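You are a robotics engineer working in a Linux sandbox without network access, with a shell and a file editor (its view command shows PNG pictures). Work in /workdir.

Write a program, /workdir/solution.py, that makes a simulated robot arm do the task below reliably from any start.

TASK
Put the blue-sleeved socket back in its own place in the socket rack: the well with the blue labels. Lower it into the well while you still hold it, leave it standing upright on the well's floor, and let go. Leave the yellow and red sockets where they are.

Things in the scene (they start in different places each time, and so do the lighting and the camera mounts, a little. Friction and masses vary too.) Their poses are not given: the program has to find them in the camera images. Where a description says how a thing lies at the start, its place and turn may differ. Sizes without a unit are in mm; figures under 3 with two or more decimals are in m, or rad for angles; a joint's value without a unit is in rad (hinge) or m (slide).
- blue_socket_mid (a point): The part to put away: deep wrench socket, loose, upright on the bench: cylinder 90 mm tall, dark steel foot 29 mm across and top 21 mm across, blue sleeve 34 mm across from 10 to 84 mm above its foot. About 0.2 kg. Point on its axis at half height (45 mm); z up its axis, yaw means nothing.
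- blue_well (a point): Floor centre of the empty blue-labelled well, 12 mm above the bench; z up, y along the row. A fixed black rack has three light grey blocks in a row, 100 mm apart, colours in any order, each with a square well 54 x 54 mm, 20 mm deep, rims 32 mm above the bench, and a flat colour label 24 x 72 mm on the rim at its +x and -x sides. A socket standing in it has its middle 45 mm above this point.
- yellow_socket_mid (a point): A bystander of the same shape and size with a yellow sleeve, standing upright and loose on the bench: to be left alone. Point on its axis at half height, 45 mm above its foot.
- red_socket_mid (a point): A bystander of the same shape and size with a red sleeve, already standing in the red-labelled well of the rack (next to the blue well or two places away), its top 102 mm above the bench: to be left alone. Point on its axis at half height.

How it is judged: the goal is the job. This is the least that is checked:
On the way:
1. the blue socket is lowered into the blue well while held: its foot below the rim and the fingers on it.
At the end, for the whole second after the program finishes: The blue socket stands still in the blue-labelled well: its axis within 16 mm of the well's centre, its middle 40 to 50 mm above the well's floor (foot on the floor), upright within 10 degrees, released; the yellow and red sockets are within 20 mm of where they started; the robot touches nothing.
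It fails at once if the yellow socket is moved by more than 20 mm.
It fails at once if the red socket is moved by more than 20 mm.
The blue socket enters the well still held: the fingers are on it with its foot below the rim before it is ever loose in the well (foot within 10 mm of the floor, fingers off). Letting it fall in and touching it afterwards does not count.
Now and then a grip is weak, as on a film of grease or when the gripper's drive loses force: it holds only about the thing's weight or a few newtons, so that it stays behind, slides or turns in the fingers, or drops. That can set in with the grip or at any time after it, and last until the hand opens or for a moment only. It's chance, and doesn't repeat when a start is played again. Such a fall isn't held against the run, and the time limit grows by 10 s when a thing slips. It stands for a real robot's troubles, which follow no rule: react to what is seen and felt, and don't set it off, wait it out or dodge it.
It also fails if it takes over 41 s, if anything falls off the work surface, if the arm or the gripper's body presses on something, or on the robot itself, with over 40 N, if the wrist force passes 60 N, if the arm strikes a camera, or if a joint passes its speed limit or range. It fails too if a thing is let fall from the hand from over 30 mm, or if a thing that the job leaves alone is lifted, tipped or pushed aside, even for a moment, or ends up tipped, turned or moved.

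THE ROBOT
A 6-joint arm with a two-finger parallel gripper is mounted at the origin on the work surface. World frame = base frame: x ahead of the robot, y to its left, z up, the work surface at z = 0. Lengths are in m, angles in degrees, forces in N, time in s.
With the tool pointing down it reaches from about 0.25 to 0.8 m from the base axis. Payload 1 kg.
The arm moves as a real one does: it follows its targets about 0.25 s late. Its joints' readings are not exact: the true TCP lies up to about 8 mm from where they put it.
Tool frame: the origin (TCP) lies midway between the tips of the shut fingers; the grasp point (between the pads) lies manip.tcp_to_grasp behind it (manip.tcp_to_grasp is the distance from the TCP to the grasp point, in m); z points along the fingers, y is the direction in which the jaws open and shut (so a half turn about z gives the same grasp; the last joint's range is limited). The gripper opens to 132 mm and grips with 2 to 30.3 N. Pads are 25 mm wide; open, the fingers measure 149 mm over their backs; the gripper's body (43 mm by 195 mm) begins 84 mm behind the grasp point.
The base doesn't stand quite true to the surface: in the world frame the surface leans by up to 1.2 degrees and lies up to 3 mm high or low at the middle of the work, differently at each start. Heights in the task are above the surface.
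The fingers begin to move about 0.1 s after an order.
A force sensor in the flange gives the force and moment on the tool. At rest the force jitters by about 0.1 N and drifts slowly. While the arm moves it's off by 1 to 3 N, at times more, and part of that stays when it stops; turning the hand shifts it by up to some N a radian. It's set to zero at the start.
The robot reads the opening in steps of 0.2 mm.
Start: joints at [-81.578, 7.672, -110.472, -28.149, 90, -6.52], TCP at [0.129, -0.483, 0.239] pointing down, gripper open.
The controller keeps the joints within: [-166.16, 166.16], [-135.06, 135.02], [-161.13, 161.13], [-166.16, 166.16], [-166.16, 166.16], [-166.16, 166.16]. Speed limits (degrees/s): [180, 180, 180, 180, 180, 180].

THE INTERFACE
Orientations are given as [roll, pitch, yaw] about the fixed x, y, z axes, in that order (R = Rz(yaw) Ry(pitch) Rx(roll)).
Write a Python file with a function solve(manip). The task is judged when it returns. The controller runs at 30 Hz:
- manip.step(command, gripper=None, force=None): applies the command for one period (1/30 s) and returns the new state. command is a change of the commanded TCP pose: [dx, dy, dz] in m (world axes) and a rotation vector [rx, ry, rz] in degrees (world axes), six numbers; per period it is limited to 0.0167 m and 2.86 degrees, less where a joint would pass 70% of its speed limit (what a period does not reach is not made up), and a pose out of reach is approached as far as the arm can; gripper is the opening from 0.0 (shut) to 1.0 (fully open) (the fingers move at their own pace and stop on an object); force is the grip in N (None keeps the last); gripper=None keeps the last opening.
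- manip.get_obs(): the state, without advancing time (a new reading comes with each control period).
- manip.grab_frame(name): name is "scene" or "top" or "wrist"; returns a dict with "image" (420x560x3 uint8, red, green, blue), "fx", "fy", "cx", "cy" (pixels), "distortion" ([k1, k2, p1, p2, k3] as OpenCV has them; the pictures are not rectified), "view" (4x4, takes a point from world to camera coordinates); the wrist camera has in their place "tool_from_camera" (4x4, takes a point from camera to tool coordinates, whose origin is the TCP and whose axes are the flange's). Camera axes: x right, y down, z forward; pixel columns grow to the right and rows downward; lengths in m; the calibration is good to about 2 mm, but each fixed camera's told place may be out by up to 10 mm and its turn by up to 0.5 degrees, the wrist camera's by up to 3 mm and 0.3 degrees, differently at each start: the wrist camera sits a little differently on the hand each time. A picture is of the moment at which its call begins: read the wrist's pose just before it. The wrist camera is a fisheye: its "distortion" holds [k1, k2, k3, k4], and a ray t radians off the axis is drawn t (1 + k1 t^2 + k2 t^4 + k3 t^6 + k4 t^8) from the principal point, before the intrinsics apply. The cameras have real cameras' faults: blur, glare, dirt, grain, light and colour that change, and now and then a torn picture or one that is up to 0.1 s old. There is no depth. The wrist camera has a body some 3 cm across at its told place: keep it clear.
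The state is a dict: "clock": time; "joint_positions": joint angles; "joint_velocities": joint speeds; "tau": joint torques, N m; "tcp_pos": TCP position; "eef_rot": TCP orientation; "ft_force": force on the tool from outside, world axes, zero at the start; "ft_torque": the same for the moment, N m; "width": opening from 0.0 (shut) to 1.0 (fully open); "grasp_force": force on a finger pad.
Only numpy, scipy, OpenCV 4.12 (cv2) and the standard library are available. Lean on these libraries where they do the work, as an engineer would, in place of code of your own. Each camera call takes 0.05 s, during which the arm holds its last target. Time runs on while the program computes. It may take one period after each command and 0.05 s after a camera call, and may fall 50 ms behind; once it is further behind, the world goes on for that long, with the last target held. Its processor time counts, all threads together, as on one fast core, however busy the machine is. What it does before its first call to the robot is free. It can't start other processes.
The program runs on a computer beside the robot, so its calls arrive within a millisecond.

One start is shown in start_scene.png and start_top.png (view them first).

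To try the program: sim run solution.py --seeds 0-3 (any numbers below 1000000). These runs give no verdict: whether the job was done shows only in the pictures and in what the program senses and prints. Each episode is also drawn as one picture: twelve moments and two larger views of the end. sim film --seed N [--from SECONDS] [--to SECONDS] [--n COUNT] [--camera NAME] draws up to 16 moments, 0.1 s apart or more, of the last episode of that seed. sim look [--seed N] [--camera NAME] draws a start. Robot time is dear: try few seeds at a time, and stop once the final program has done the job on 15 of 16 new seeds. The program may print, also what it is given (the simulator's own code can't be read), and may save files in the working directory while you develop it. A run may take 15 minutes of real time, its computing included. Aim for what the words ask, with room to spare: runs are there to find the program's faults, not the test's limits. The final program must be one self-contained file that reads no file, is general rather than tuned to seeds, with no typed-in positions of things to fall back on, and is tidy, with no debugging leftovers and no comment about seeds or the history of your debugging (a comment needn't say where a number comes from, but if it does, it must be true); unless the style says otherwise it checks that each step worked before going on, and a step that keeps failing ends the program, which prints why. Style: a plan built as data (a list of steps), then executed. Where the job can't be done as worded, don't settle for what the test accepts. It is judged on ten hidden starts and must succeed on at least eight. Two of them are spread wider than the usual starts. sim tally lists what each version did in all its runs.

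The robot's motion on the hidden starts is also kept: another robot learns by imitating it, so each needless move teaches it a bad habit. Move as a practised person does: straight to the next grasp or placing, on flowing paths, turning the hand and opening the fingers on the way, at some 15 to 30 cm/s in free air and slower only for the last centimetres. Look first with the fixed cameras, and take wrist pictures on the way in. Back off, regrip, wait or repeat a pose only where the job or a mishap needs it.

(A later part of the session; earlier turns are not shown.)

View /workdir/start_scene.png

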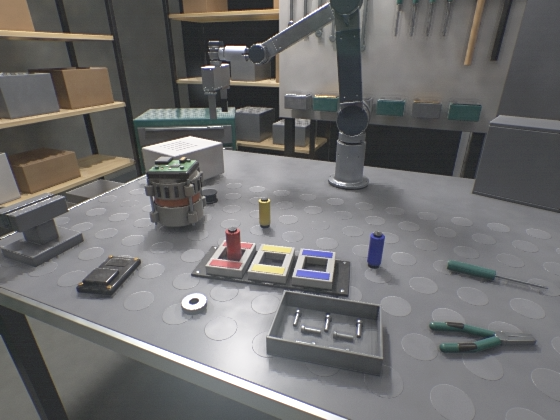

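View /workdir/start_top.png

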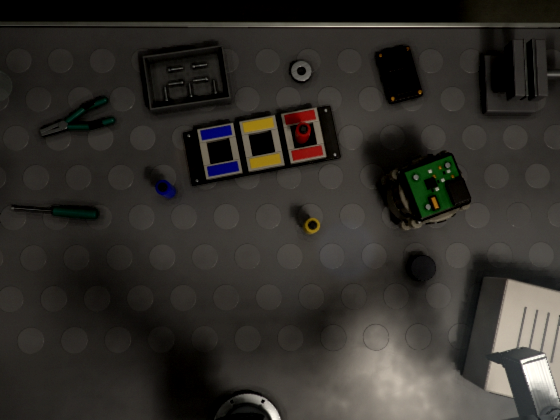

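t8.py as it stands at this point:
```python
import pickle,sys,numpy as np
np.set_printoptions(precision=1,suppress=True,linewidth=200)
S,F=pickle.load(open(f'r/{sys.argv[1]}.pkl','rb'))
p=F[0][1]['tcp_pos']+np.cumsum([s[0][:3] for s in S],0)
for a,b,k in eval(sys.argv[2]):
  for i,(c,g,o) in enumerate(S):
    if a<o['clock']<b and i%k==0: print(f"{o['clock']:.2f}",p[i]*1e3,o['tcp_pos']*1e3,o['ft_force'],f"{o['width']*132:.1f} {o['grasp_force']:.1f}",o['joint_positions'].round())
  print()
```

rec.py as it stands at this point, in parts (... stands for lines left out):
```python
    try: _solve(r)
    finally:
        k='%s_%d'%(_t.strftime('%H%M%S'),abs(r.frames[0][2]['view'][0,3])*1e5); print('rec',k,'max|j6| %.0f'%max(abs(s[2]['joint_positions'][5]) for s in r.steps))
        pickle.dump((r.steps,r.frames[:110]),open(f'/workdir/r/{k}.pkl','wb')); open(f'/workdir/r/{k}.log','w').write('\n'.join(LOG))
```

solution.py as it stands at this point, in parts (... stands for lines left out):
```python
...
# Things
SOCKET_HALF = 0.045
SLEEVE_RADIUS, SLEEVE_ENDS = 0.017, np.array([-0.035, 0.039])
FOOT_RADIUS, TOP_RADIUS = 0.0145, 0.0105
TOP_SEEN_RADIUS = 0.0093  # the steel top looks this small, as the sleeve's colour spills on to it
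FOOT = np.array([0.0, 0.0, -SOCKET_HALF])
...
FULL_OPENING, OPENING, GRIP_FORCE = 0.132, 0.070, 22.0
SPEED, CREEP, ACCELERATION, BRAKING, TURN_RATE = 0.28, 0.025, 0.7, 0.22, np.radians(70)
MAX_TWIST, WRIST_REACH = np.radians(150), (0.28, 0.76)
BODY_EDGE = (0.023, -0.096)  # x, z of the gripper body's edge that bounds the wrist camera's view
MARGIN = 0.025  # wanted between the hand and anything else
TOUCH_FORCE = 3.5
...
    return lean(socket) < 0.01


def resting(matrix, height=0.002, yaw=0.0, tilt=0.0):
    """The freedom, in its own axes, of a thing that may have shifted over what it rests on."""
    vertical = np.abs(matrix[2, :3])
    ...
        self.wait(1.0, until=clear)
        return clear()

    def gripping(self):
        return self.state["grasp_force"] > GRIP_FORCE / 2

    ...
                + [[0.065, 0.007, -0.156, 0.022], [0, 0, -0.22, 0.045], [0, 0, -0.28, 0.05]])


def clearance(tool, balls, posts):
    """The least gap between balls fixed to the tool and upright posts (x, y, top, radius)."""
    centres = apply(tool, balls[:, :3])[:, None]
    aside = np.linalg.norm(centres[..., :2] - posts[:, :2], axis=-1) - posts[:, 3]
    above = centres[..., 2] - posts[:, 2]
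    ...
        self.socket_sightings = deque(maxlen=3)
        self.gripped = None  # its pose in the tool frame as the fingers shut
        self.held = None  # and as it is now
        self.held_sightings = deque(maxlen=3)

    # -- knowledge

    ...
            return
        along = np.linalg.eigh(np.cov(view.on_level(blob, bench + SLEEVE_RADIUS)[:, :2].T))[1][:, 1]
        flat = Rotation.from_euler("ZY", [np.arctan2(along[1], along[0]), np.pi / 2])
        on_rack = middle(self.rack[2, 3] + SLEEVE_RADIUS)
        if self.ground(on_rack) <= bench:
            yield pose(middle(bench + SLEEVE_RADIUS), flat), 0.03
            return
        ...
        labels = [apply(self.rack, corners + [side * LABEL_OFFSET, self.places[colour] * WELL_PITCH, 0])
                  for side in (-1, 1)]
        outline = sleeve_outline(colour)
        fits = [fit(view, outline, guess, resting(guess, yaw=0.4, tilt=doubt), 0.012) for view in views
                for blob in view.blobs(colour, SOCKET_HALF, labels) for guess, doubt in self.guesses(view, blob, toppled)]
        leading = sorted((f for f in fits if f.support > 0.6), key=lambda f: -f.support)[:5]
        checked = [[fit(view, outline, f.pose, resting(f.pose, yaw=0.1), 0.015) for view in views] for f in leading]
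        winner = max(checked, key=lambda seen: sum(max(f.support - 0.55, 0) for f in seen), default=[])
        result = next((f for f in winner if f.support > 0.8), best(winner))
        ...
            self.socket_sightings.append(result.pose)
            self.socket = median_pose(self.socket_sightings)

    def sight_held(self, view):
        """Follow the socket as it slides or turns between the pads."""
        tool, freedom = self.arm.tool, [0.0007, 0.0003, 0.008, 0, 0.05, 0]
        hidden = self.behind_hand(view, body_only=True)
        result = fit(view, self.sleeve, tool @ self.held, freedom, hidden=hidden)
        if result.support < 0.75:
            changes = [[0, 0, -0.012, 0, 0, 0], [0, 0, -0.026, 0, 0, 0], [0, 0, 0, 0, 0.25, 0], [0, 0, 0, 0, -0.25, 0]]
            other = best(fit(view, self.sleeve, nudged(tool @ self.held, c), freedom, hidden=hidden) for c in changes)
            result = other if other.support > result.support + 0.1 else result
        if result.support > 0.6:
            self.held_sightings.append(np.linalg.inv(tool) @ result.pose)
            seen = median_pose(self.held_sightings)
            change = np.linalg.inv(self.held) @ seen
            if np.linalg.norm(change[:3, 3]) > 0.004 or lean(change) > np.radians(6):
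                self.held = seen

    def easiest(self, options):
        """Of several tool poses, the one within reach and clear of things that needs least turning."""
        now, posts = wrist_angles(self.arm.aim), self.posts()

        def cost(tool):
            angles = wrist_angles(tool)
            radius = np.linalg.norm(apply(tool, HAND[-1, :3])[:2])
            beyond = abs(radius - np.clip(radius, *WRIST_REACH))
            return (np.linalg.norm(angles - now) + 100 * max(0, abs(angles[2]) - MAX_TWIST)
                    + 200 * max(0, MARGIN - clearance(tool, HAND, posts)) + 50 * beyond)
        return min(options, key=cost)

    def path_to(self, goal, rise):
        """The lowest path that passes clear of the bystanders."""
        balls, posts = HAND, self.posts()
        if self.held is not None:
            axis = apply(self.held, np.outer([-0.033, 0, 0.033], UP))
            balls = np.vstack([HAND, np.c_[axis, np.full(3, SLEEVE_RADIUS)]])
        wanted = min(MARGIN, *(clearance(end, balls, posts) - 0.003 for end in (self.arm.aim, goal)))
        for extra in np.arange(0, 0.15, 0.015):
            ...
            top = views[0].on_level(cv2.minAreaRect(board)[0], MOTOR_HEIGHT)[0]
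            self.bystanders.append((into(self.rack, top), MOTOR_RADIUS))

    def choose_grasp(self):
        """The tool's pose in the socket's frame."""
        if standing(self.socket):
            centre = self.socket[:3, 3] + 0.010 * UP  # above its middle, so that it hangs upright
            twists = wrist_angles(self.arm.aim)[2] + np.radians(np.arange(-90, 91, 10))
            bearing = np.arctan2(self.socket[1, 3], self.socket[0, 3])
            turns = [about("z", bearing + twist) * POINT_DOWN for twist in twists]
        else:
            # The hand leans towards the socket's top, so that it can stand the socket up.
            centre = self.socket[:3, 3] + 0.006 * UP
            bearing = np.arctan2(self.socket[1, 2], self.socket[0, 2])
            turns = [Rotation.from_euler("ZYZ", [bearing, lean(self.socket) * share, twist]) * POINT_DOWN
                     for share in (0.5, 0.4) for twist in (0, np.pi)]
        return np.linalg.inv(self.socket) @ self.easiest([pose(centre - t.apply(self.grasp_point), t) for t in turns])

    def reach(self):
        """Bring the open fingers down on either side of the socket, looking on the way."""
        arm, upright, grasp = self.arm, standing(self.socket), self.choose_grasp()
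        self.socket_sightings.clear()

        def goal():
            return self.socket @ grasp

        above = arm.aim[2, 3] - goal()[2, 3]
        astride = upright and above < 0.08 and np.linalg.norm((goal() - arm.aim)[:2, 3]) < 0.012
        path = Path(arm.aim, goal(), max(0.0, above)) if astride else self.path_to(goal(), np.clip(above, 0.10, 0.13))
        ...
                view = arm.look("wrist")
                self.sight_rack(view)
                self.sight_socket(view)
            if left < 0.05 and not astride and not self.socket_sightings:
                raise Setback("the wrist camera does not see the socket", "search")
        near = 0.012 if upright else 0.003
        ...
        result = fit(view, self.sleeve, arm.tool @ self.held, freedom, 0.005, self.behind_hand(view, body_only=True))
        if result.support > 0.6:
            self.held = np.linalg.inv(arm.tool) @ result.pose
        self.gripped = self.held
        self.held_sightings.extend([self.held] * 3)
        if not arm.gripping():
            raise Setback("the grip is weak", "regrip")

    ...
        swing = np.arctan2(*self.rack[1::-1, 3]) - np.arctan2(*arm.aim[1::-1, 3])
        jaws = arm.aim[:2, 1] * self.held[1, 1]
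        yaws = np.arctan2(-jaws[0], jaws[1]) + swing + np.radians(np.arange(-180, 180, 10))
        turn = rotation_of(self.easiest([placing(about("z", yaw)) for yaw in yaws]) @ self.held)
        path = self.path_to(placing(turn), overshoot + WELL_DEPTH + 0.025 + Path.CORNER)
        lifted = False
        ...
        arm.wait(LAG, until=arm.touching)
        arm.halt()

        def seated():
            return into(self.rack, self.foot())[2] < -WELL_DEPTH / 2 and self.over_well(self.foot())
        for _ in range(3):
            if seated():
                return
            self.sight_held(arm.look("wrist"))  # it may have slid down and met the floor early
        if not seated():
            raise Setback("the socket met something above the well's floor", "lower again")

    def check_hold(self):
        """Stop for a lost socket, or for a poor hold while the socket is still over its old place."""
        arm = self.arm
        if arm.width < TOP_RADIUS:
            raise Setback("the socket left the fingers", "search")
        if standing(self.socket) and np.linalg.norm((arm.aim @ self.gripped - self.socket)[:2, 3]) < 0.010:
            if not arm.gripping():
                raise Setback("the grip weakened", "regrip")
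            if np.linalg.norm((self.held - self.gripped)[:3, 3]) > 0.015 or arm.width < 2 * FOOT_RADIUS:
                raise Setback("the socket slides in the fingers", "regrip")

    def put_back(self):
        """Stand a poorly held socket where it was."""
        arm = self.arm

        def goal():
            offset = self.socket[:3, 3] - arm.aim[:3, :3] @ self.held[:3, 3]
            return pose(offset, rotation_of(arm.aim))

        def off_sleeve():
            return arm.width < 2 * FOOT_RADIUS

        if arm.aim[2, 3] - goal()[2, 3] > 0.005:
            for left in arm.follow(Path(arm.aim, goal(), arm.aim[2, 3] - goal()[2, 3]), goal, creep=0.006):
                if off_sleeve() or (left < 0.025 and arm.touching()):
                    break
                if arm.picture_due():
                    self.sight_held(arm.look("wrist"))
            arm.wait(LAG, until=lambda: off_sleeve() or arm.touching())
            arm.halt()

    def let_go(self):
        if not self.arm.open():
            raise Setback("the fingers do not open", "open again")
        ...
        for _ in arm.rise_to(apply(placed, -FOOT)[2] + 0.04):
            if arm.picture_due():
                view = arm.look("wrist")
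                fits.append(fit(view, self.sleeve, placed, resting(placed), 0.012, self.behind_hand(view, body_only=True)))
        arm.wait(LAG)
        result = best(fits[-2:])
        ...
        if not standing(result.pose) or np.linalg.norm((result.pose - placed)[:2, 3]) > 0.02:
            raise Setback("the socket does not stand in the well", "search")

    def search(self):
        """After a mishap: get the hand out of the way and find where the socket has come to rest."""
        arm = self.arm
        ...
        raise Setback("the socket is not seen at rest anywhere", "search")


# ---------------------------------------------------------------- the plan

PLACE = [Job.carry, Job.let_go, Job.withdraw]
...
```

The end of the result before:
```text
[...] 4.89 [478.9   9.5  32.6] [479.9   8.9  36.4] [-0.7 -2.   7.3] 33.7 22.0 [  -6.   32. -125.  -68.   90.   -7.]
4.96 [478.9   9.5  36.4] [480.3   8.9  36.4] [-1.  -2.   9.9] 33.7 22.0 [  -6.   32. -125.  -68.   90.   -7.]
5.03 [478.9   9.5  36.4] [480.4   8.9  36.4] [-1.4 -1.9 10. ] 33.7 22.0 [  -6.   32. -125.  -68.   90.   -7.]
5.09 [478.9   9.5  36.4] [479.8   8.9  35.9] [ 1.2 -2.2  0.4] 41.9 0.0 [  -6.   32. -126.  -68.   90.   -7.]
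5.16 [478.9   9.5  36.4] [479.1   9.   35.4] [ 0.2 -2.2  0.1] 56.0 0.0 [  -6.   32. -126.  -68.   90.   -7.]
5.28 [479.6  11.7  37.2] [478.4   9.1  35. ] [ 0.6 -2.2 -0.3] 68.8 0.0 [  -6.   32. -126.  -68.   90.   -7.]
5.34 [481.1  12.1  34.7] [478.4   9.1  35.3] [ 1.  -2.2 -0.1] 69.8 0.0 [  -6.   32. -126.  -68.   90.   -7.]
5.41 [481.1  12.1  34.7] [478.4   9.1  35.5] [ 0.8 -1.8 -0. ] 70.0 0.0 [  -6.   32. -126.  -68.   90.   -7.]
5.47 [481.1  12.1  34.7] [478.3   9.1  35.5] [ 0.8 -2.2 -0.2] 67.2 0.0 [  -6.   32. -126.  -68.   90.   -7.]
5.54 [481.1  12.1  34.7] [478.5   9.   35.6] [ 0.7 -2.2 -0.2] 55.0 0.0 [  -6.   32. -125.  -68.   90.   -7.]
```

```bash
cd /workdir; rm r/065432_9219.pkl; cat > t10.py <<'E'
from solution import *
import pickle,sys,glob
np.set_printoptions(precision=1,suppress=True,linewidth=200)
def T(o): return pose(o["tcp_pos"], Rotation.from_euler("xyz", o["eef_rot"], degrees=True))
sl=sleeve_outline('blue')
for fn in sorted(glob.glob('r/0646*.pkl'))+['r/065400_8412.pkl','r/065336_5837.pkl','r/002.pkl','r/064837_5837.pkl']:
    S,F=pickle.load(open(fn,'rb')); print(fn)
    held=None; out=[]; lt=0
    for n,o,f in F:
        if n!='wrist' or o['grasp_force']<3: continue
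        t=T(o); v=View(f,t@f['tool_from_camera'],cv2.fisheye)
        if held is None or o['clock']-lt>.6:
            held=np.linalg.inv(t)@fit(v,sl,t@pose([0,0,.015 if '5895' in fn else 0],POINT_DOWN*about('z',np.pi)),[.005,.005,.005,0,0,0],.005).pose; out.append('|')
        lt=o['clock']
        a=fit(v,sl,t@held,np.zeros(6)); fr=[0.0007, 0.0003, 0.008, 0, 0.05, 0]
        b=best(fit(v,sl,nudged(t@held,c),fr) for c in ([0]*6,[0, 0, -0.012, 0, 0, 0], [0, 0, -0.026, 0, 0, 0], [0, 0, 0, 0, 0.25, 0], [0, 0, 0, 0, -0.25, 0]))
        d=np.linalg.inv(t@held)@b.pose
        out.append(f"{a.support:.2f}/{b.support:.2f}({-d[2,3]*1e3:.0f},{np.degrees(d[0,2]):.0f})")
    print('  ',*out)
E
OMP_NUM_THREADS=1 python3 t10.py
```

```text
r/064632_5895.pkl
   | 0.96/0.98(2,0) 0.96/0.98(2,0) 0.96/0.98(-3,-2) 0.96/0.98(2,0) 0.98/0.98(2,-0) 0.95/0.98(-5,-4) 0.86/0.84(2,3) 0.80/0.81(-3,-4) 0.82/0.85(-4,-3)
r/064634_4059.pkl
   | 0.89/1.00(-3,-3) 0.91/1.00(-3,-3) 0.89/1.00(-2,-3) 0.95/1.00(-2,-4) 0.95/1.00(-2,-3) 0.82/0.93(2,-1) 0.62/0.93(-2,-5) 0.68/0.89(-5,-5) 0.75/0.93(-5,-5) 0.71/0.88(-1,-3)
r/064634_7662.pkl
   | 0.95/1.00(-3,-4) 0.96/0.98(0,1) 0.93/0.96(-1,-1) 0.91/0.94(-3,-4) 0.93/0.95(1,1) 0.91/0.93(-3,-4) 0.73/0.76(5,13) 0.82/0.85(-3,-4) 0.93/0.96(1,0)
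r/064635_6530.pkl
   | 1.00/1.00(-1,-1) 1.00/1.00(-1,-1) 0.96/0.98(-1,-1) 0.96/0.98(0,-0) 0.91/0.95(-0,-0) 0.82/0.91(-2,-2) 0.91/0.93(-2,-2) 0.71/0.83(-8,-6) 0.61/0.74(-10,-7) 0.68/0.71(4,-0) 0.66/0.69(1,4)
r/065400_8412.pkl
   | 0.84/0.94(-6,-5) 0.82/0.85(-2,-2) 0.79/0.88(3,-1) 0.79/0.89(4,-1) | 0.79/0.93(-6,-5) 0.80/0.89(-6,-5) 0.80/0.89(-6,-5) 0.79/0.89(-7,-5) 0.59/0.87(-8,-6) 0.61/0.74(-8,-6) 0.68/0.75(-9,-7) 0.57/0.75(0,2) 0.45/0.69(-13,-8)
r/065336_5837.pkl
   | 0.91/0.93(0,-0) 0.96/0.96(0,-0) 0.95/0.95(-0,-0) 0.95/0.95(-1,-1) | 0.84/0.91(-5,-4) 0.84/0.85(-5,-4) 0.84/0.86(-0,-1) 0.82/0.84(1,1) 0.79/0.83(-7,-7) 0.84/0.89(-3,-4) 0.66/0.72(-3,-4) 0.79/0.82(0,1) 0.82/0.85(-5,-5)
r/002.pkl
   | 0.95/1.00(-3,-3) 0.89/1.00(-2,-3) 0.95/1.00(-2,-3) 0.96/1.00(-2,-3) 0.59/1.00(2,-4) 0.45/0.91(3,-3) 0.45/0.89(1,-6) 0.38/0.87(2,-5) 0.41/0.76(2,-4) 0.57/0.91(4,-2) 0.57/0.88(5,2) 0.55/0.91(5,2) | 0.79/0.83(-5,-4)
r/064837_5837.pkl
   | 1.00/1.00(-0,-0) 0.96/1.00(1,2) 0.96/0.98(1,2) | 0.91/0.95(1,1) 0.86/0.91(1,1) 0.38/0.95(20,2) | 0.93/0.93(1,1) 0.89/0.93(1,1) 0.91/0.93(1,1) 0.88/0.95(1,0) 0.80/0.86(1,1) 0.88/0.98(0,-3) 0.62/0.83(-1,-3) 0.61/0.70(3,3) 0.66/0.79(3,3) 0.54/0.70(5,4)
```

```bash
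cd /workdir; python3 - <<'E'
s=open('solution.py').read()
def rep(a,b):
    global s
    assert s.count(a)==1,a
    s=s.replace(a,b)
def between(a,b,new):
    global s
    i=s.index(a); j=s.index(b,i)
    s=s[:i]+new+s[j:]
between("    def sight_held(","    def path_to",'''    def sight_held(self, view):
        """Follow the socket in the fingers, if it has clearly slid down or turned."""
        tool, hidden = self.arm.tool, self.behind_hand(view, body_only=True)
        was = tool @ self.held
        unmoved = fit(view, self.sleeve, was, np.zeros(6), hidden=hidden).support
        if unmoved > 0.75:
            return
        trials = [(slide, 0.0, 0.01) for slide in (0.003, 0.014, 0.027)] + [(0.0, turn, 0.05) for turn in (-0.25, 0.25)]
        result = best(fit(view, self.sleeve, nudged(was, [0, 0, -slide, 0, turn, 0]),
                          [0.0007, 0.0003, 0.008, 0, doubt, 0], hidden=hidden) for slide, turn, doubt in trials)
        change = np.linalg.inv(was) @ result.pose
        if result.support > max(0.75, unmoved + 0.2) and (change[2, 3] < -0.003 or lean(change) > np.radians(10)):
            self.held = self.held @ change

    def easiest(self, options):
        """Of tool poses, each with a price, the one within reach and clear of things that needs least turning."""
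        now, posts = wrist_angles(self.arm.aim), self.posts()

        def cost(option):
            tool, price = option
            angles = wrist_angles(tool)
            radius = np.linalg.norm(apply(tool, HAND[-1, :3])[:2])
            beyond = abs(radius - np.clip(radius, *WRIST_REACH))
            return (price + np.linalg.norm(angles - now) + 100 * max(0, abs(angles[2]) - MAX_TWIST)
                    + 200 * max(0, MARGIN - clearance(tool, HAND, posts)) + 50 * beyond)
        return min(options, key=cost)[0]

    def facing_down(self, position):
        """The easiest pose at a position with the fingers pointing down."""
        yaw = np.arctan2(position[1], position[0]) + wrist_angles(self.arm.aim)[2]
        return self.easiest([(pose(position, about("z", yaw + turn) * POINT_DOWN), 0.0)
                             for turn in np.radians(np.arange(-90, 91, 10))])

''')
rep("        self.held_sightings = deque(maxlen=3)\n","")
rep("        self.held_sightings.extend([self.held] * 3)\n","")
rep("        self.gripped = self.held\n","        self.gripped, self.socket = self.held, pose(apply(arm.tool, self.held[:3, 3]), rotation_of(self.socket))\n")
between("    def choose_grasp(","    def reach(",'''    def choose_grasp(self):
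        """The tool's pose in the socket's frame."""
        centre = apply(self.socket, GRIP_ABOVE_MIDDLE * UP)
        if standing(self.socket):
            tool = self.facing_down(centre + self.grasp_point)
        else:
            # The hand leans towards the socket's top, by up to half the turn that will stand it up.
            bearing, options = np.arctan2(self.socket[1, 2], self.socket[0, 2]), []
            for (share, price), twist in itertools.product(((0.45, 0.0), (0.35, 0.3), (0.25, 0.8)), (0, np.pi)):
                turn = Rotation.from_euler("ZYZ", [bearing, lean(self.socket) * share, twist]) * POINT_DOWN
                options.append((pose(centre + 0.005 * UP - turn.apply(self.grasp_point), turn), price))
            tool = self.easiest(options)
        return np.linalg.inv(self.socket) @ tool

''')
rep('''        def goal():
            return self.socket @ grasp
''','''        def goal():
            tool = self.socket @ grasp
            return raised(tool, max(0.0, *(self.ground(tip) + 0.004 - tip[2] for tip in apply(tool, FINGERTIPS))))
''')
rep("if left < 0.05 and not astride and","if left < 0.05 and upright and not astride and")
rep('''

def clearance(''','''
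FINGERTIPS = np.array([[x, side * (OPENING / 2 + 0.004), 0] for x in (-0.0125, 0.0125) for side in (-1, 1)])


def clearance(''')
rep("BODY_EDGE = ","GRIP_ABOVE_MIDDLE = 0.010  # so that the socket hangs upright and the fingers stay above the rim\nBODY_EDGE = ")
rep('''[placing(about("z", yaw)) for yaw in yaws]''','''[(placing(about("z", yaw)), 0.0) for yaw in yaws]''')
between("        def seated():","    def put_back",'''        def seated():
            return into(self.rack, self.foot())[2] < -WELL_DEPTH / 3 and self.over_well(self.foot())

        if not seated():
            self.sight_held(arm.look("wrist"))  # it may have slid down and met the floor early
        if not seated() and arm.on_sleeve():
            raise Setback("the socket met something above the well's floor", "lower again")

    def check_hold(self):
        """Stop for a lost socket, or for a poor hold while the socket is still over its old place."""
        arm = self.arm
        if arm.width < 1.5 * TOP_RADIUS:
            raise Setback("the socket left the fingers", "search")
        if not arm.on_sleeve():  # it hangs by its steel top
            self.held = nudged(self.held, [0, 0, into(self.held, np.zeros(3))[2] - SLEEVE_ENDS[1], 0, 0, 0])
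        if standing(self.socket) and np.linalg.norm((arm.aim @ self.gripped - self.socket)[:2, 3]) < 0.010:
            if not arm.gripping():
                raise Setback("the grip weakened", "regrip")
            if np.linalg.norm((self.held - self.gripped)[:3, 3]) > 0.015:
                raise Setback("the socket slides in the fingers", "regrip")

''')
between("    def put_back","    def let_go",'''    def put_back(self):
        """Stand a poorly held socket where it was."""
        arm = self.arm

        def goal():
            return pose(self.socket[:3, 3] - arm.aim[:3, :3] @ self.held[:3, 3], rotation_of(arm.aim))

        above = arm.aim[2, 3] - goal()[2, 3]
        if above < 0.005:
            return
        for left in arm.follow(Path(arm.aim, goal(), above), goal, creep=0.006):
            if not arm.on_sleeve() or (left < 0.025 and arm.touching()):
                break
            if arm.picture_due():
                self.sight_held(arm.look("wrist"))
        arm.wait(LAG, until=lambda: not arm.on_sleeve() or arm.touching())
        arm.halt()

''')
rep('''    def gripping(self):''','''    def on_sleeve(self):
        return self.width > 2 * SLEEVE_RADIUS - 0.003

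    def gripping(self):''')
between("    def search(self):","# ---------------------------------------------------------------- the plan",'''    def await_rest(self):
        """Watch the socket until it has stopped rolling."""
        arm = self.arm
        arm.wait(LAG)
        last, deadline = best([]), arm.clock + 4.0
        while arm.clock < deadline:
            result = self.locate()
            arm.step()
            if min(result.support, last.support) > 0.7 and np.linalg.norm((result.pose - last.pose)[:2, 3]) < 0.004:
                self.remember_socket(result.pose)
                return
            last = result
        raise Setback("the socket is not seen at rest anywhere", "search")

    def search(self):
        """After a mishap: find where the socket has come to rest, and look at it from above."""
        arm, height = self.arm, self.rack[2, 3] + 0.125
        self.held = None
        arm.open()
        for _ in arm.rise_to(height):
            pass
        self.await_rest()
        arm.aim = arm.tool  # a hard touch or a limit may have cost the controller some of its orders
        vantage = self.facing_down(np.r_[self.socket[:2, 3], height])
        if np.linalg.norm((vantage - arm.aim)[:2, 3]) > 0.06 or arm.aim[2, 2] > -0.9:
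            for _ in arm.follow(self.path_to(vantage, 0.0), lambda: vantage):
                pass
            self.await_rest()


''')
rep("resting(guess, yaw=0.4, tilt=doubt)","resting(guess, 0.0, yaw=0.4, tilt=doubt)")
rep("resting(f.pose, yaw=0.1)","resting(f.pose, 0.0, yaw=0.1)")
rep("def resting(matrix, height=0.002,","def resting(matrix, height,")
rep("resting(placed)","resting(placed, 0.002)")
rep('''        on_rack = middle(self.rack[2, 3] + SLEEVE_RADIUS)
''','''        on_rack = middle(self.rack[2, 3] + SLEEVE_RADIUS)
''')
rep("FOOT_RADIUS, TOP_RADIUS","FOOT_RADIUS, TOP_RADIUS") 
open('solution.py','w').write(s)
r=open('rec.py').read()
r=r.replace("pickle.dump((r.steps,r.frames[:110]),open(f'/workdir/r/{k}.pkl','wb')); open(f'/workdir/r/{k}.log','w').write('\\n'.join(LOG))","open(f'/workdir/r/{k}.log','w').write('\\n'.join(LOG)); pickle.dump((r.steps,r.frames[:85]),open(f'/workdir/r/{k}.pkl','wb'))")
open('rec.py','w').write(r)
E
sed -i "s/g=0.33/g=0.45/; s/DELAY+0.25/DELAY+0.3/g" inj_drop.py
(cat solution.py rec.py inj_drop.py; echo DELAY=1.2) > dev.py; sim run dev.py --seeds 8-11
```

```text
seed 8: stopped at 12.14 s: the arm or the gripper's body pressed on something with over 40 N (arm forearm on alternator_c4) (12.14 s, 0.21 s of it while the program computed)
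  peaks (forces smoothed over 0.04 s; joint_speed as a share of its limit): {'wrist_N': 6.46, 'joint_speed': 0.57}
  printed:
    5.1 s, carry: the socket left the fingers
    6.4 locate [ 806.7 -310.    11.5] [-51.1 -25.9  -0.3] 1.0
    6.6 locate [ 806.6 -310.7   11.6] [-51.8 -24.5  -0.2] 1.0
    9.0 locate [ 798.5 -308.7   11.5] [-51.8 -24.5  -0.2] 0.91
    9.2 locate [ 798.4 -308.7   11.5] [-51.8 -24.5  -0.2] 0.91
    rec 065719_9219 max|j6| 54
seed 9: ran (20.36 s, 0.19 s of it while the program computed)
  peaks (forces smoothed over 0.04 s; joint_speed as a share of its limit): {'wrist_N': 16.36, 'joint_speed': 0.29}
  printed:
    7.2 seated foot [  0.5  -0.7 -30.1] slid [-0.1  0.  37.2] gripped [-1.5 -0.6  1.8] F [-0.6 -0.7 -0.4] clear 111
    8.6 locate [521.  -22.6  45.5] [ 18.2 -54.3   0.5] 0.86
    8.6 s, withdraw: the socket does not stand in the well
    9.3 locate [522.4 -27.   45.6] [-18.6  54.2  -0.5] 0.89
    9.5 locate [520.9 -22.7  45.5] [ 18.5 -54.2   0.4] 0.89
    9.7 locate [522.2 -26.6  45.6] [-18.2  54.3  -0.5] 0.89
    9.9 locate [520.9 -22.6  45.6] [ 18.2 -54.3   0.4] 0.89
    10.1 locate [522.2 -26.6  45.6] [-18.4  54.3  -0.5] 0.89
    10.3 locate [520.9 -22.7  45.5] [ 18.3 -54.3   0.4] 0.89
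    10.4 locate [521.  -22.7  45.6] [ 18.3 -54.3   0.4] 0.91
    17.7 seated foot [  1.2  -1.2 -20.9] slid [ 1.8 -0.4 -2.6] gripped [-4.4  0.   0.8] F [-2.2  4.4 14. ] clear 165
      final [(array([0.7, 0.6]), 0.93), (array([-0.1,  1. ]), 0.76)]
    19.1 s: the blue socket stands in its well.
    rec 065732_4672 max|j6| 84
seed 10: ran (12.79 s, 0.19 s of it while the program computed)
  peaks (forces smoothed over 0.04 s; joint_speed as a share of its limit): {'wrist_N': 22.48, 'joint_speed': 0.29}
  printed:
    5.8 s, carry: the socket met something above the well's floor
    7.2 s, carry: the socket met something above the well's floor
    8.6 s, carry: the socket met something above the well's floor
    10.2 seated foot [  2.7  -0.5 -14.9] slid [-0.7 -0.2  9. ] gripped [ 0.5 -3.4 -1.7] F [-2.5  4.9 11.5] clear 30
      final [(array([-0.6, -2.3]), 0.79), (array([-0.9, -2.3]), 0.84)]
    11.5 s: the blue socket stands in its well.
    rec 065718_8412 max|j6| 37
seed 11: ran (16.3 s, 0.2 s of it while the program computed)
  peaks (forces smoothed over 0.04 s; joint_speed as a share of its limit): {'wrist_N': 18.85, 'joint_speed': 0.36}
  printed:
    5.6 s, carry: the socket left the fingers
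    7.0 locate [496.1 102.6  40.5] [14.2 47.9 28.1] 0.98
    7.1 locate [496.2 102.7  39.9] [14.2 48.3 27.3] 0.95
    13.7 seated foot [  2.2   1.4 -15.5] slid [0. 0. 0.] gripped [-2.5 -0.6 10.8] F [-1.1  6.8 15.8] clear 34
      final [(array([ 4. , -4.4]), 0.78), (array([ 4.3, -5.1]), 0.8)]
    15.0 s: the blue socket stands in its well.
    rec 065723_4571 max|j6| 94
seed 8 drawn, picture: /workdir/pics/film_41_8.png
seed 9 drawn, picture: /workdir/pics/film_41_9.png
seed 10 drawn, picture: /workdir/pics/film_41_10.png
seed 11 drawn, picture: /workdir/pics/film_41_11.png
4 run
```

View /workdir/pics/film_41_8.png

```bash
cd /workdir; grep held r/065718_8412.log | cut -c1-200; grep held r/065732_4672.log | cut -c1-200; python3 t8.py 065718_8412 "[(4.9,7.3,2)]"; python3 t8.py 065732_4672 "[(5.5,7.3,2)]"; sim film --seed 9 --from 5.4 --to 19 --n 16; python3 - <<'E'
import cv2,numpy as np
cv2.imwrite('pics/c.png',np.vstack([cv2.imread(f'pics/film_41_{k}.png')[675:] for k in (9,10,11)]))
E
```

View /workdir/pics/c.png

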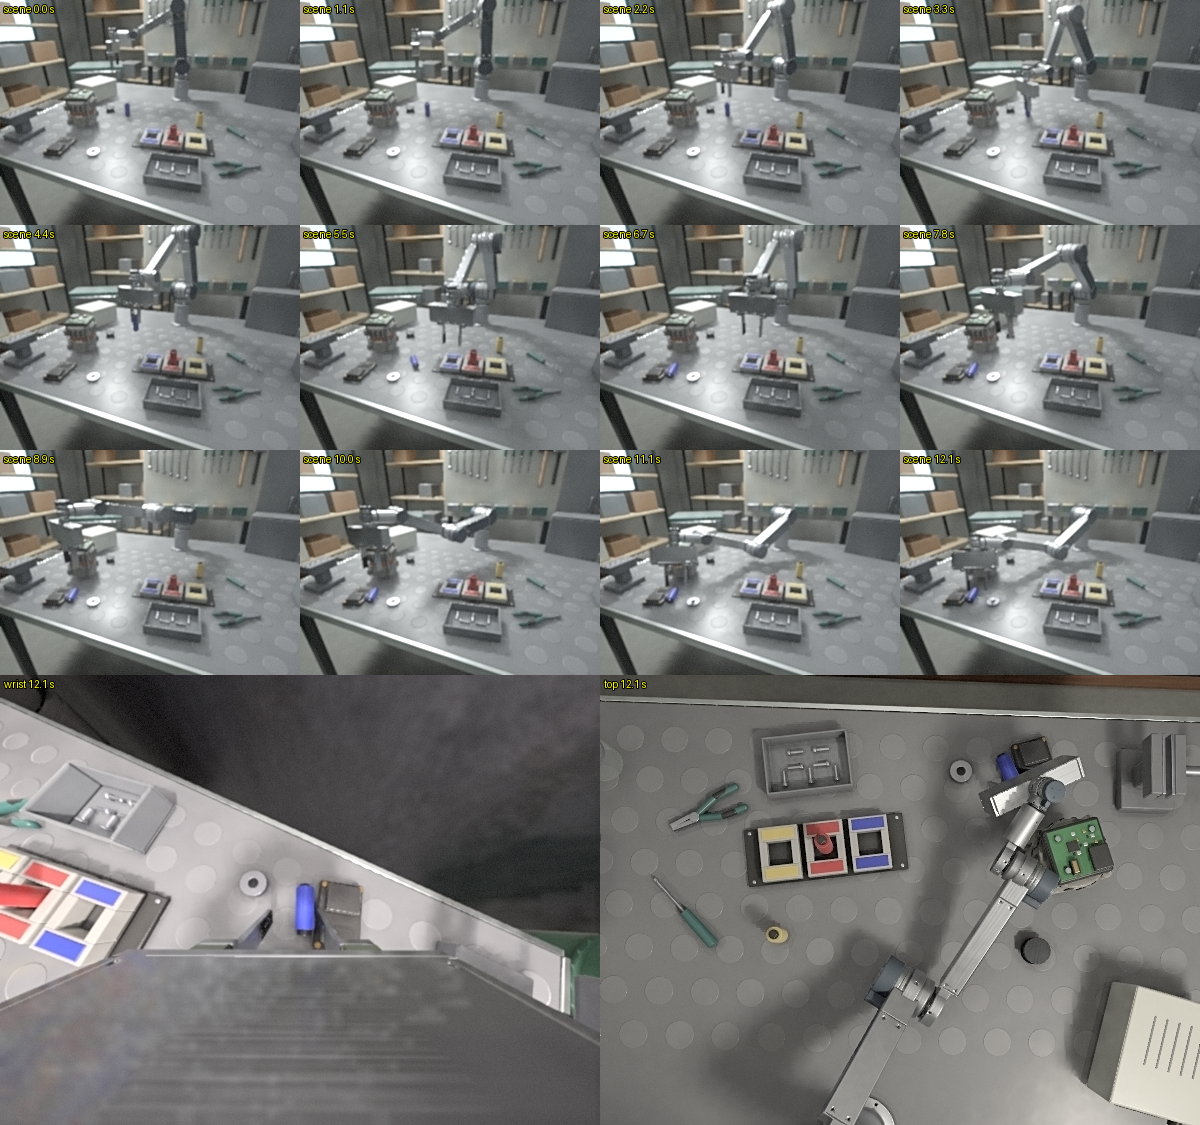

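```text
4.14   held [ 0.5 -3.4 -1.7] ax[  0.3   0.  -57.3] raw [480.8  16.5  37.3] sup [0.87] w 33.7 g 22.0 tcp [480.5  13.   35.6]
4.36   held [ 0.5 -3.4 -1.7] ax[  0.3   0.  -57.3] raw [476.8  16.4  50.8] sup [0.85] w 33.7 g 22.0 tcp [476.4  13.   49.2]
4.58   held [ 0.5 -3.4 -1.7] ax[  0.3   0.  -57.3] raw [479.2  14.7  93.4] sup [0.85] w 33.7 g 22.0 tcp [478.9  11.3  91.7]
4.79   held [ 0.5 -3.4 -1.7] ax[  0.3   0.  -57.3] raw [510.9  -3.3 128.8] sup [0.78] w 33.7 g 22.0 tcp [510.9  -6.8 127.1]
5.01   held [ 0.5 -3.4 -1.7] ax[  0.3   0.  -57.3] raw [552.9 -28.2 132.2] sup [0.62, 0.61, 0.39, 0.61, 0.57] w 33.7 g 22.0 tcp [552.3 -32.  135.2]
5.22   held [ 0.5 -3.4 -1.7] ax[  0.3   0.  -57.3] raw [577.5 -45.6 117.4] sup [0.76] w 33.7 g 22.0 tcp [578.4 -49.  115.7]
5.44   held [ 0.5 -3.4 -1.7] ax[  0.3   0.  -57.3] raw [586.  -50.2  88.4] sup [0.36, 0.3, 0.32, 0.4, 0.43] w 58.4 g 0.0 tcp [586.4 -53.7  88.7]
5.83   held [ 0.5 -3.4 -1.7] ax[  0.3   0.  -57.3] raw [592.7 -51.3  60.2] sup [0.61, 0.57, 0.68, 0.59, 0.57] w 34.3 g 21.7 tcp [592.8 -55.2  63.3]
6.04   held [ 0.5 -3.4 -1.7] ax[  0.3   0.  -57.3] raw [587.4 -53.2  77.2] sup [0.68, 0.68, 0.7, 0.67, 0.55] w 34.1 g 21.4 tcp [591.5 -55.4  63.3]
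6.26   held [ 0.5 -3.4 -1.7] ax[  0.3   0.  -57.3] raw [581.5 -52.5  94.4] sup [0.57, 0.55, 0.64, 0.7, 0.61] w 34.1 g 21.5 tcp [585.9 -54.4  78.2]
6.47   held [ 0.5 -3.4 -1.7] ax[  0.3   0.  -57.3] raw [584.3 -53.1 131.5] sup [0.55, 0.55, 0.54, 0.61, 0.36] w 34.1 g 21.5 tcp [588.8 -55.  115.3]
6.69   held [ 0.5 -3.4 -1.7] ax[  0.3   0.  -57.3] raw [586.2 -53.9 123.9] sup [0.55, 0.59, 0.55, 0.65, 0.46] w 34.1 g 21.5 tcp [590.8 -55.8 107.6]
6.91   held [ 0.5 -3.4 -1.7] ax[  0.3   0.  -57.3] raw [583.6 -53.6  96. ] sup [0.57, 0.55, 0.66, 0.69, 0.57] w 34.1 g 21.5 tcp [588.1 -55.6  79.7]
7.19   held [ 0.5 -3.4 -1.7] ax[  0.3   0.  -57.3] raw [590.8 -52.1  59. ] sup [0.54, 0.54, 0.64, 0.69, 0.64] w 34.1 g 21.6 tcp [590.8 -56.1  63.2]
7.41   held [ 0.5 -3.4 -1.7] ax[  0.3   0.  -57.3] raw [586.  -54.4  77.9] sup [0.7, 0.7, 0.75, 0.69, 0.57] w 34.1 g 21.4 tcp [590.3 -56.5  63.2]
7.62   held [ 0.5 -3.4 -1.7] ax[  0.3   0.  -57.3] raw [580.2 -53.5  93.4] sup [0.59, 0.61, 0.66, 0.7, 0.55] w 34.1 g 21.5 tcp [584.7 -55.4  77. ]
7.84   held [ 0.5 -3.4 -1.7] ax[  0.3   0.  -57.3] raw [583.6 -54.2 130.9] sup [0.52, 0.52, 0.55, 0.59, 0.39] w 34.1 g 21.5 tcp [588.2 -56.  114.6]
8.06   held [ 0.5 -3.4 -1.7] ax[  0.3   0.  -57.3] raw [586.  -54.4 124.4] sup [0.59, 0.59, 0.59, 0.61, 0.45] w 34.1 g 21.5 tcp [590.7 -56.3 108. ]
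8.28   held [ 0.5 -3.4 -1.7] ax[  0.3   0.  -57.3] raw [583.5 -53.9  96.7] sup [0.57, 0.57, 0.66, 0.67, 0.57] w 34.1 g 21.5 tcp [588.1 -55.8  80. ]
8.59   held [ 0.5 -3.4 -1.7] ax[  0.3   0.  -57.3] raw [591.4 -52.3  59.8] sup [0.54, 0.55, 0.68, 0.69, 0.62] w 34.1 g 21.7 tcp [591.6 -56.2  63.1]
8.81   held [-0.2 -3.7  7.3] ax[  0.6  -0.  -57.3] raw [586.2 -54.1  77.3] sup [0.75, 0.77, 0.79, 0.72, 0.57] w 33.9 g 21.5 tcp [590.6 -56.2  63. ]
9.03   held [-0.2 -3.7  7.3] ax[  0.6  -0.  -57.3] raw [582.9 -51.7  68.4] sup [0.7, 0.73, 0.71, 0.74, 0.7] w 33.9 g 21.6 tcp [584.6 -55.   77.1]
9.24   held [-0.2 -3.7  7.3] ax[  0.6  -0.  -57.3] raw [587.2 -52.2 111.1] sup [0.57, 0.59, 0.64, 0.72, 0.61] w 33.9 g 21.6 tcp [588.6 -55.6 120.4]
9.46   held [-0.2 -3.7  7.3] ax[  0.6  -0.  -57.3] raw [589.7 -52.3 106.7] sup [0.61, 0.64, 0.66, 0.72, 0.62] w 33.9 g 21.6 tcp [591.1 -55.7 116.2]
9.68   held [-0.2 -3.7  7.3] ax[  0.6  -0.  -57.3] raw [587.2 -51.7  79.9] sup [0.57, 0.59, 0.68, 0.69, 0.68] w 33.9 g 21.6 tcp [588.7 -55.1  88.9]
4.54   held [-1.5 -0.6  1.8] ax[  0.2  -0.  -57.3] raw [447.3 138.8  33.6] sup [0.95] w 33.7 g 22.0 tcp [448.8 138.6  35.4]
4.76   held [-1.5 -0.6  1.8] ax[  0.2  -0.  -57.3] raw [443.5 137.6  47.5] sup [0.95] w 33.7 g 22.0 tcp [445.1 137.4  49.3]
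4.97   held [-1.5 -0.6  1.8] ax[  0.2  -0.  -57.3] raw [443.9 135.7  90.6] sup [0.93] w 33.7 g 22.0 tcp [445.5 135.5  92.4]
5.19   held [-1.5 -0.6  1.8] ax[  0.2  -0.  -57.3] raw [457.9 107.9 130.2] sup [0.96] w 33.7 g 22.0 tcp [459.4 107.6 132. ]
5.41   held [-1.5 -0.6  1.8] ax[  0.2  -0.  -57.3] raw [477.3  60.  141.7] sup [0.95] w 33.7 g 22.0 tcp [478.9  59.6 143.5]
5.62   held [-1.5 -0.6  1.8] ax[  0.2  -0.  -57.3] raw [494.7  16.9 135.4] sup [0.85] w 33.7 g 22.0 tcp [496.2  16.3 137.2]
5.84   held [-1.5 -0.6  1.8] ax[  0.2  -0.  -57.3] raw [506.4  -4.8 101.6] sup [0.07, 0.38, 0.34, 0.07, 0.24] w 58.4 g 0.0 tcp [505.5  -5.3 112.4]
6.06   held [-1.5 -0.6  1.8] ax[  0.2  -0.  -57.3] raw [511.1  -9.8  73.2] sup [0.39, 0.27, 0.27, 0.24, 0.45] w 51.2 g 0.0 tcp [509.3 -10.2  88. ]
14.72   held [-4.4  0.   0.8] ax[ 48.7   0.  -30.2] raw [523.7 -35.   43.5] sup [0.0, 0.03, 0.06, 0.0, 0.15] w 33.9 g 21.7 tcp [521.3 -27.6  39.1]
14.94   held [-4.4  0.   0.8] ax[ 48.7   0.  -30.2] raw [515.9 -22.5  55. ] sup [0.0, 0.03, 0.03, 0.0, 0.0] w 33.9 g 21.7 tcp [517.1 -26.4  53.4]
15.16   held [-4.4  0.   0.8] ax[ 48.7   0.  -30.2] raw [520.1 -29.4  90.6] sup [0.0, 0.0, 0.0, 0.0, 0.02] w 33.9 g 21.7 tcp [519.3 -27.3  87.3]
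15.38   held [-4.4  0.   0.8] ax[ 48.7   0.  -30.2] raw [518.9 -24.6 108. ] sup [0.0, 0.06, 0.06, 0.0, 0.0] w 33.9 g 21.7 tcp [520.8 -30.4 107.2]
15.59   held [-4.4  0.   0.8] ax[ 48.7   0.  -30.2] raw [518.1 -18.5 118.2] sup [0.07, 0.16, 0.17, 0.05, 0.2] w 33.9 g 21.7 tcp [521.9 -29.8 120.7]
15.81   held [-2.6 -0.4 -1.8] ax[ 29.4   0.  -49.2] raw [520.6 -26.5 133.2] sup [0.12, 0.35, 0.36, 0.07, 0.88] w 33.9 g 21.7 tcp [520.9 -28.7 131. ]
16.02   held [-2.6 -0.4 -1.8] ax[ 29.4   0.  -49.2] raw [518. -22. 141.] sup [0.87] w 33.9 g 21.7 tcp [518.4 -24.5 139.3]
16.24   held [-2.6 -0.4 -1.8] ax[ 29.4   0.  -49.2] raw [513.5 -17.3 141.5] sup [0.91] w 33.9 g 21.7 tcp [513.9 -20.1 140. ]
16.46   held [-2.6 -0.4 -1.8] ax[ 29.4   0.  -49.2] raw [511.  -13.5 131.6] sup [0.87] w 33.9 g 21.7 tcp [511.2 -16.5 130.7]
16.68   held [-2.6 -0.4 -1.8] ax[ 29.4   0.  -49.2] raw [509.6 -12.1 115.1] sup [0.79, 0.77, 0.8, 0.75, 0.8] w 33.9 g 21.7 tcp [509.7 -14.2 115.5]
16.89   held [-2.6 -0.4 -1.8] ax[ 29.4   0.  -49.2] raw [509.5 -10.4 100.3] sup [0.8] w 33.9 g 21.7 tcp [509.7 -13.5 100.1]
17.11   held [-2.6 -0.4 -1.8] ax[ 29.4   0.  -49.2] raw [508.8 -10.7  79.7] sup [0.89] w 33.9 g 21.7 tcp [509.  -13.8  79.5]
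4.94 [584.3 -50.9 122. ] [540.9 -24.8 135.8] [ 1.9 -1.6 -1.5] 33.7 22.0 [  -9.   24. -111.  -45.   90.  -23.]
5.01 [588.1 -53.2 111.6] [552.3 -32.  135.2] [ 0.5 -2.9 -1.8] 33.7 22.0 [  -9.   25. -109.  -44.   90.  -26.]
5.12 [590.  -54.4  93.8] [570.1 -43.2 126.9] [ 1.4 -2.8 -3.1] 33.7 22.0 [ -10.   28. -105.  -44.   90.  -30.]
5.19 [590.  -54.4  85.2] [575.8 -47.4 119.7] [ 0.8 -2.  -3.3] 33.7 22.0 [ -10.   30. -104.  -44.   90.  -32.]
5.31 [589.8 -54.4  77.6] [583.1 -51.8 104.8] [ 2.2 -2.8  0.5] 45.0 0.0 [ -11.   32. -103.  -46.   90.  -34.]
5.38 [589.5 -54.4  66.4] [584.7 -53.   96.2] [ 2.  -2.2 -0.4] 55.6 0.0 [ -11.   34. -103.  -47.   90.  -34.]
5.44 [589.4 -54.4  61.7] [586.4 -53.7  88.7] [ 2.  -2.8 -0.2] 58.4 0.0 [ -11.   35. -103.  -48.   90.  -35.]
5.56 [588.4 -54.5  55.9] [588.  -54.4  75.7] [ 0.9 -2.4 -0.2] 59.4 0.0 [ -11.   36. -103.  -50.   90.  -35.]
5.62 [588.3 -54.5  54.2] [588.6 -54.6  70.2] [ 1.1 -2.3 -0.1] 56.6 0.0 [ -11.   37. -103.  -51.   90.  -35.]
5.69 [588.2 -54.5  52.6] [589.4 -54.9  66. ] [ 1.3 -2.2  0.3] 44.4 0.0 [ -11.   38. -103.  -51.   90.  -35.]
5.76 [588.2 -54.5  50.9] [590.9 -54.9  63.6] [ 1.   0.3 13.2] 34.3 21.5 [ -11.   38. -103.  -52.   90.  -35.]
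5.83 [588.2 -54.5  63.4] [592.8 -55.2  63.3] [-1.5  0.  19.4] 34.3 21.7 [ -11.   38. -103.  -53.   90.  -35.]
5.94 [588.2 -54.5  71. ] [593.6 -55.3  63. ] [-1.4  0.5 21. ] 34.1 21.7 [ -11.   39. -103.  -53.   90.  -36.]
6.01 [588.2 -54.5  78.8] [592.7 -55.4  63.1] [ 2.6 -3.2  9.8] 34.1 21.3 [ -11.   38. -103.  -53.   90.  -36.]
6.12 [588.2 -54.5  89.7] [588.1 -54.9  65.3] [ 1.2 -2.5 -4.1] 34.1 21.5 [ -11.   38. -103.  -51.   90.  -36.]
6.19 [588.2 -54.5 116.6] [587.6 -54.8  70.8] [ 1.6 -3.2 -3.6] 34.1 21.5 [ -11.   37. -103.  -50.   90.  -36.]
6.26 [588.2 -54.5 130.2] [585.9 -54.4  78.2] [ 1.4 -2.7 -4.6] 34.1 21.5 [ -11.   36. -103.  -49.   90.  -36.]
6.38 [588.2 -54.9 116.7] [586.2 -54.5 100.1] [ 2.1 -2.4 -3.5] 34.1 21.5 [ -11.   33. -103.  -46.   90.  -36.]
6.44 [588.2 -55.  106. ] [587.9 -54.8 111.9] [ 1.  -2.6 -0.8] 34.1 21.5 [ -11.   32. -102.  -44.   90.  -36.]
6.56 [588.2 -55.   96.3] [589.  -55.1 115.7] [ 1.5 -2.6 -1.6] 34.1 21.5 [ -11.   32. -102.  -44.   90.  -36.]
6.62 [588.2 -55.   81.3] [590.  -55.5 113.3] [ 1.9 -2.  -1.7] 34.1 21.5 [ -11.   32. -102.  -45.   90.  -36.]
6.69 [588.2 -55.   74.4] [590.8 -55.8 107.6] [ 2.2 -2.9 -1.4] 34.1 21.5 [ -11.   33. -102.  -46.   90.  -36.]
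6.81 [588.2 -55.   64.3] [588.8 -55.6  90.8] [ 2.  -2.4 -2.6] 34.1 21.5 [ -11.   35. -103.  -48.   90.  -36.]
6.88 [588.2 -55.   60.3] [588.  -55.5  83. ] [ 1.6 -2.3 -2.5] 34.1 21.5 [ -11.   36. -103.  -49.   90.  -36.]
6.99 [588.2 -55.   57.4] [588.4 -55.6  72.1] [ 1.7 -2.2 -2.9] 34.1 21.5 [ -11.   37. -103.  -50.   90.  -36.]
7.06 [588.2 -55.   53.9] [588.2 -55.6  67.1] [ 2.2 -2.6 -2.9] 34.1 21.5 [ -11.   38. -103.  -51.   90.  -36.]
7.12 [588.2 -55.   52.2] [588.3 -55.6  63.4] [-2.3 -1.8  5.9] 34.1 21.5 [ -11.   38. -103.  -52.   90.  -36.]
7.19 [588.2 -55.   63.2] [590.8 -56.1  63.2] [-1.2 -0.7 15.8] 34.1 21.6 [ -11.   38. -103.  -52.   90.  -36.]

5.53 [507.7  -7.5 120.8] [489.8  33.7 143. ] [-1.7  2.5 -1.2] 33.7 22.0 [  -3.   16. -120.  -47.   90.   -7.]
5.59 [508.7 -10.1 110.6] [493.9  21.7 139.7] [-1.6  2.1 -2. ] 33.7 22.0 [  -4.   17. -120.  -47.   90.   -7.]
5.71 [509.  -10.8 101. ] [501.3   4.9 128.4] [-0.8  1.1  0.2] 45.0 0.0 [  -6.   20. -119.  -49.   90.   -7.]
5.78 [508.8 -10.8  86.1] [503.2  -1.2 120.1] [-1.1  2.3 -0.4] 55.6 0.0 [  -7.   21. -119.  -50.   90.   -7.]
5.84 [508.8 -10.8  79.3] [505.5  -5.3 112.4] [-1.3  3.1 -0.4] 58.4 0.0 [  -7.   22. -119.  -52.   90.   -7.]
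5.96 [508.6 -10.5  69.3] [508.8  -9.1  98.5] [-1.1  2.9 -0.5] 59.4 0.0 [  -7.   25. -119.  -54.   90.   -7.]
6.03 [508.6 -10.4  65.4] [509.2 -10.   91.4] [-0.4  3.4 -0.1] 56.6 0.0 [  -8.   26. -119.  -55.   90.   -6.]
6.14 [508.6 -10.3  62.7] [509.3 -10.6  79.8] [-0.8  2.9 -0.4] 33.1 0.0 [  -8.   28. -119.  -58.   90.   -6.]
6.21 [508.5 -10.   69.9] [509.  -10.6  74.2] [-1.   3.2 -0.7] 17.3 0.0 [  -8.   28. -120.  -58.   90.   -6.]
6.28 [508.5 -10.   81.2] [508.6 -10.6  70. ] [-0.9  2.6 -1. ] 4.8 0.0 [  -8.   29. -120.  -59.   90.   -6.]
6.34 [508.5  -9.9  86.2] [508.3 -10.6  69.3] [-0.6  2.5 -0. ] 1.2 0.0 [  -8.   29. -120.  -59.   90.   -6.]
6.41 [508.5  -9.9  88.1] [507.  -10.4  70.8] [-1.4  3.1 -1.4] 0.4 0.0 [  -8.   29. -120.  -58.   90.   -6.]
6.47 [508.5  -9.9  88.2] [506.4 -10.2  75.1] [-0.6  2.9 -0.6] 0.4 0.0 [  -8.   28. -120.  -58.   90.   -6.]
6.54 [508.5  -9.9  87.5] [506.4 -10.2  79.7] [-0.9  3.7 -0.6] 0.4 0.0 [  -8.   27. -120.  -57.   90.   -6.]
6.61 [508.5  -9.9  86.3] [507.1 -10.3  83.4] [-1.2  3.2 -0.6] 0.4 0.0 [  -8.   27. -120.  -57.   90.   -6.]
6.67 [508.5  -9.9  84.9] [507.8 -10.4  85.4] [-1.1  3.  -0.4] 0.4 0.0 [  -8.   27. -119.  -56.   90.   -6.]
6.74 [508.5  -9.9  83.4] [508.1 -10.4  85.9] [-1.3  2.9 -0.6] 0.4 0.0 [  -8.   27. -119.  -56.   90.   -6.]
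6.81 [508.5  -9.9  81.8] [508.1 -10.4  86. ] [-1.6  2.6 -0.6] 0.4 0.0 [  -8.   27. -119.  -56.   90.   -6.]
6.88 [508.5  -9.9  80.6] [508.1 -10.4  86. ] [-1.3  3.1 -0.8] 0.4 0.0 [  -8.   27. -119.  -56.   90.   -6.]
6.94 [508.5  -9.9  80.6] [508.6 -10.5  86. ] [-1.4  2.3 -0.3] 0.4 0.0 [  -8.   27. -119.  -56.   90.   -6.]
7.01 [508.5  -9.9  80.6] [508.9 -10.5  85.1] [-1.7  2.9 -0.4] 0.4 0.0 [  -8.   27. -119.  -57.   90.   -6.]
7.08 [508.5  -9.9  80.6] [508.9 -10.5  83.9] [-1.3  2.8 -0.5] 0.4 0.0 [  -8.   27. -119.  -57.   90.   -6.]
7.14 [508.5  -9.9  80.6] [508.9 -10.5  82.9] [-1.4  2.9 -0.3] 0.4 0.0 [  -8.   27. -119.  -57.   90.   -6.]
7.21 [508.5  -9.9  82.9] [508.9 -10.5  82.3] [-1.   2.6 -0.3] 0.4 0.0 [  -8.   27. -119.  -57.   90.   -6.]
7.28 [508.5  -9.9  82.9] [508.9 -10.5  82.2] [-0.9  2.9 -0.1] 0.4 0.0 [  -8.   27. -119.  -57.   90.   -6.]

picture: /workdir/pics/part_0_9.png
```

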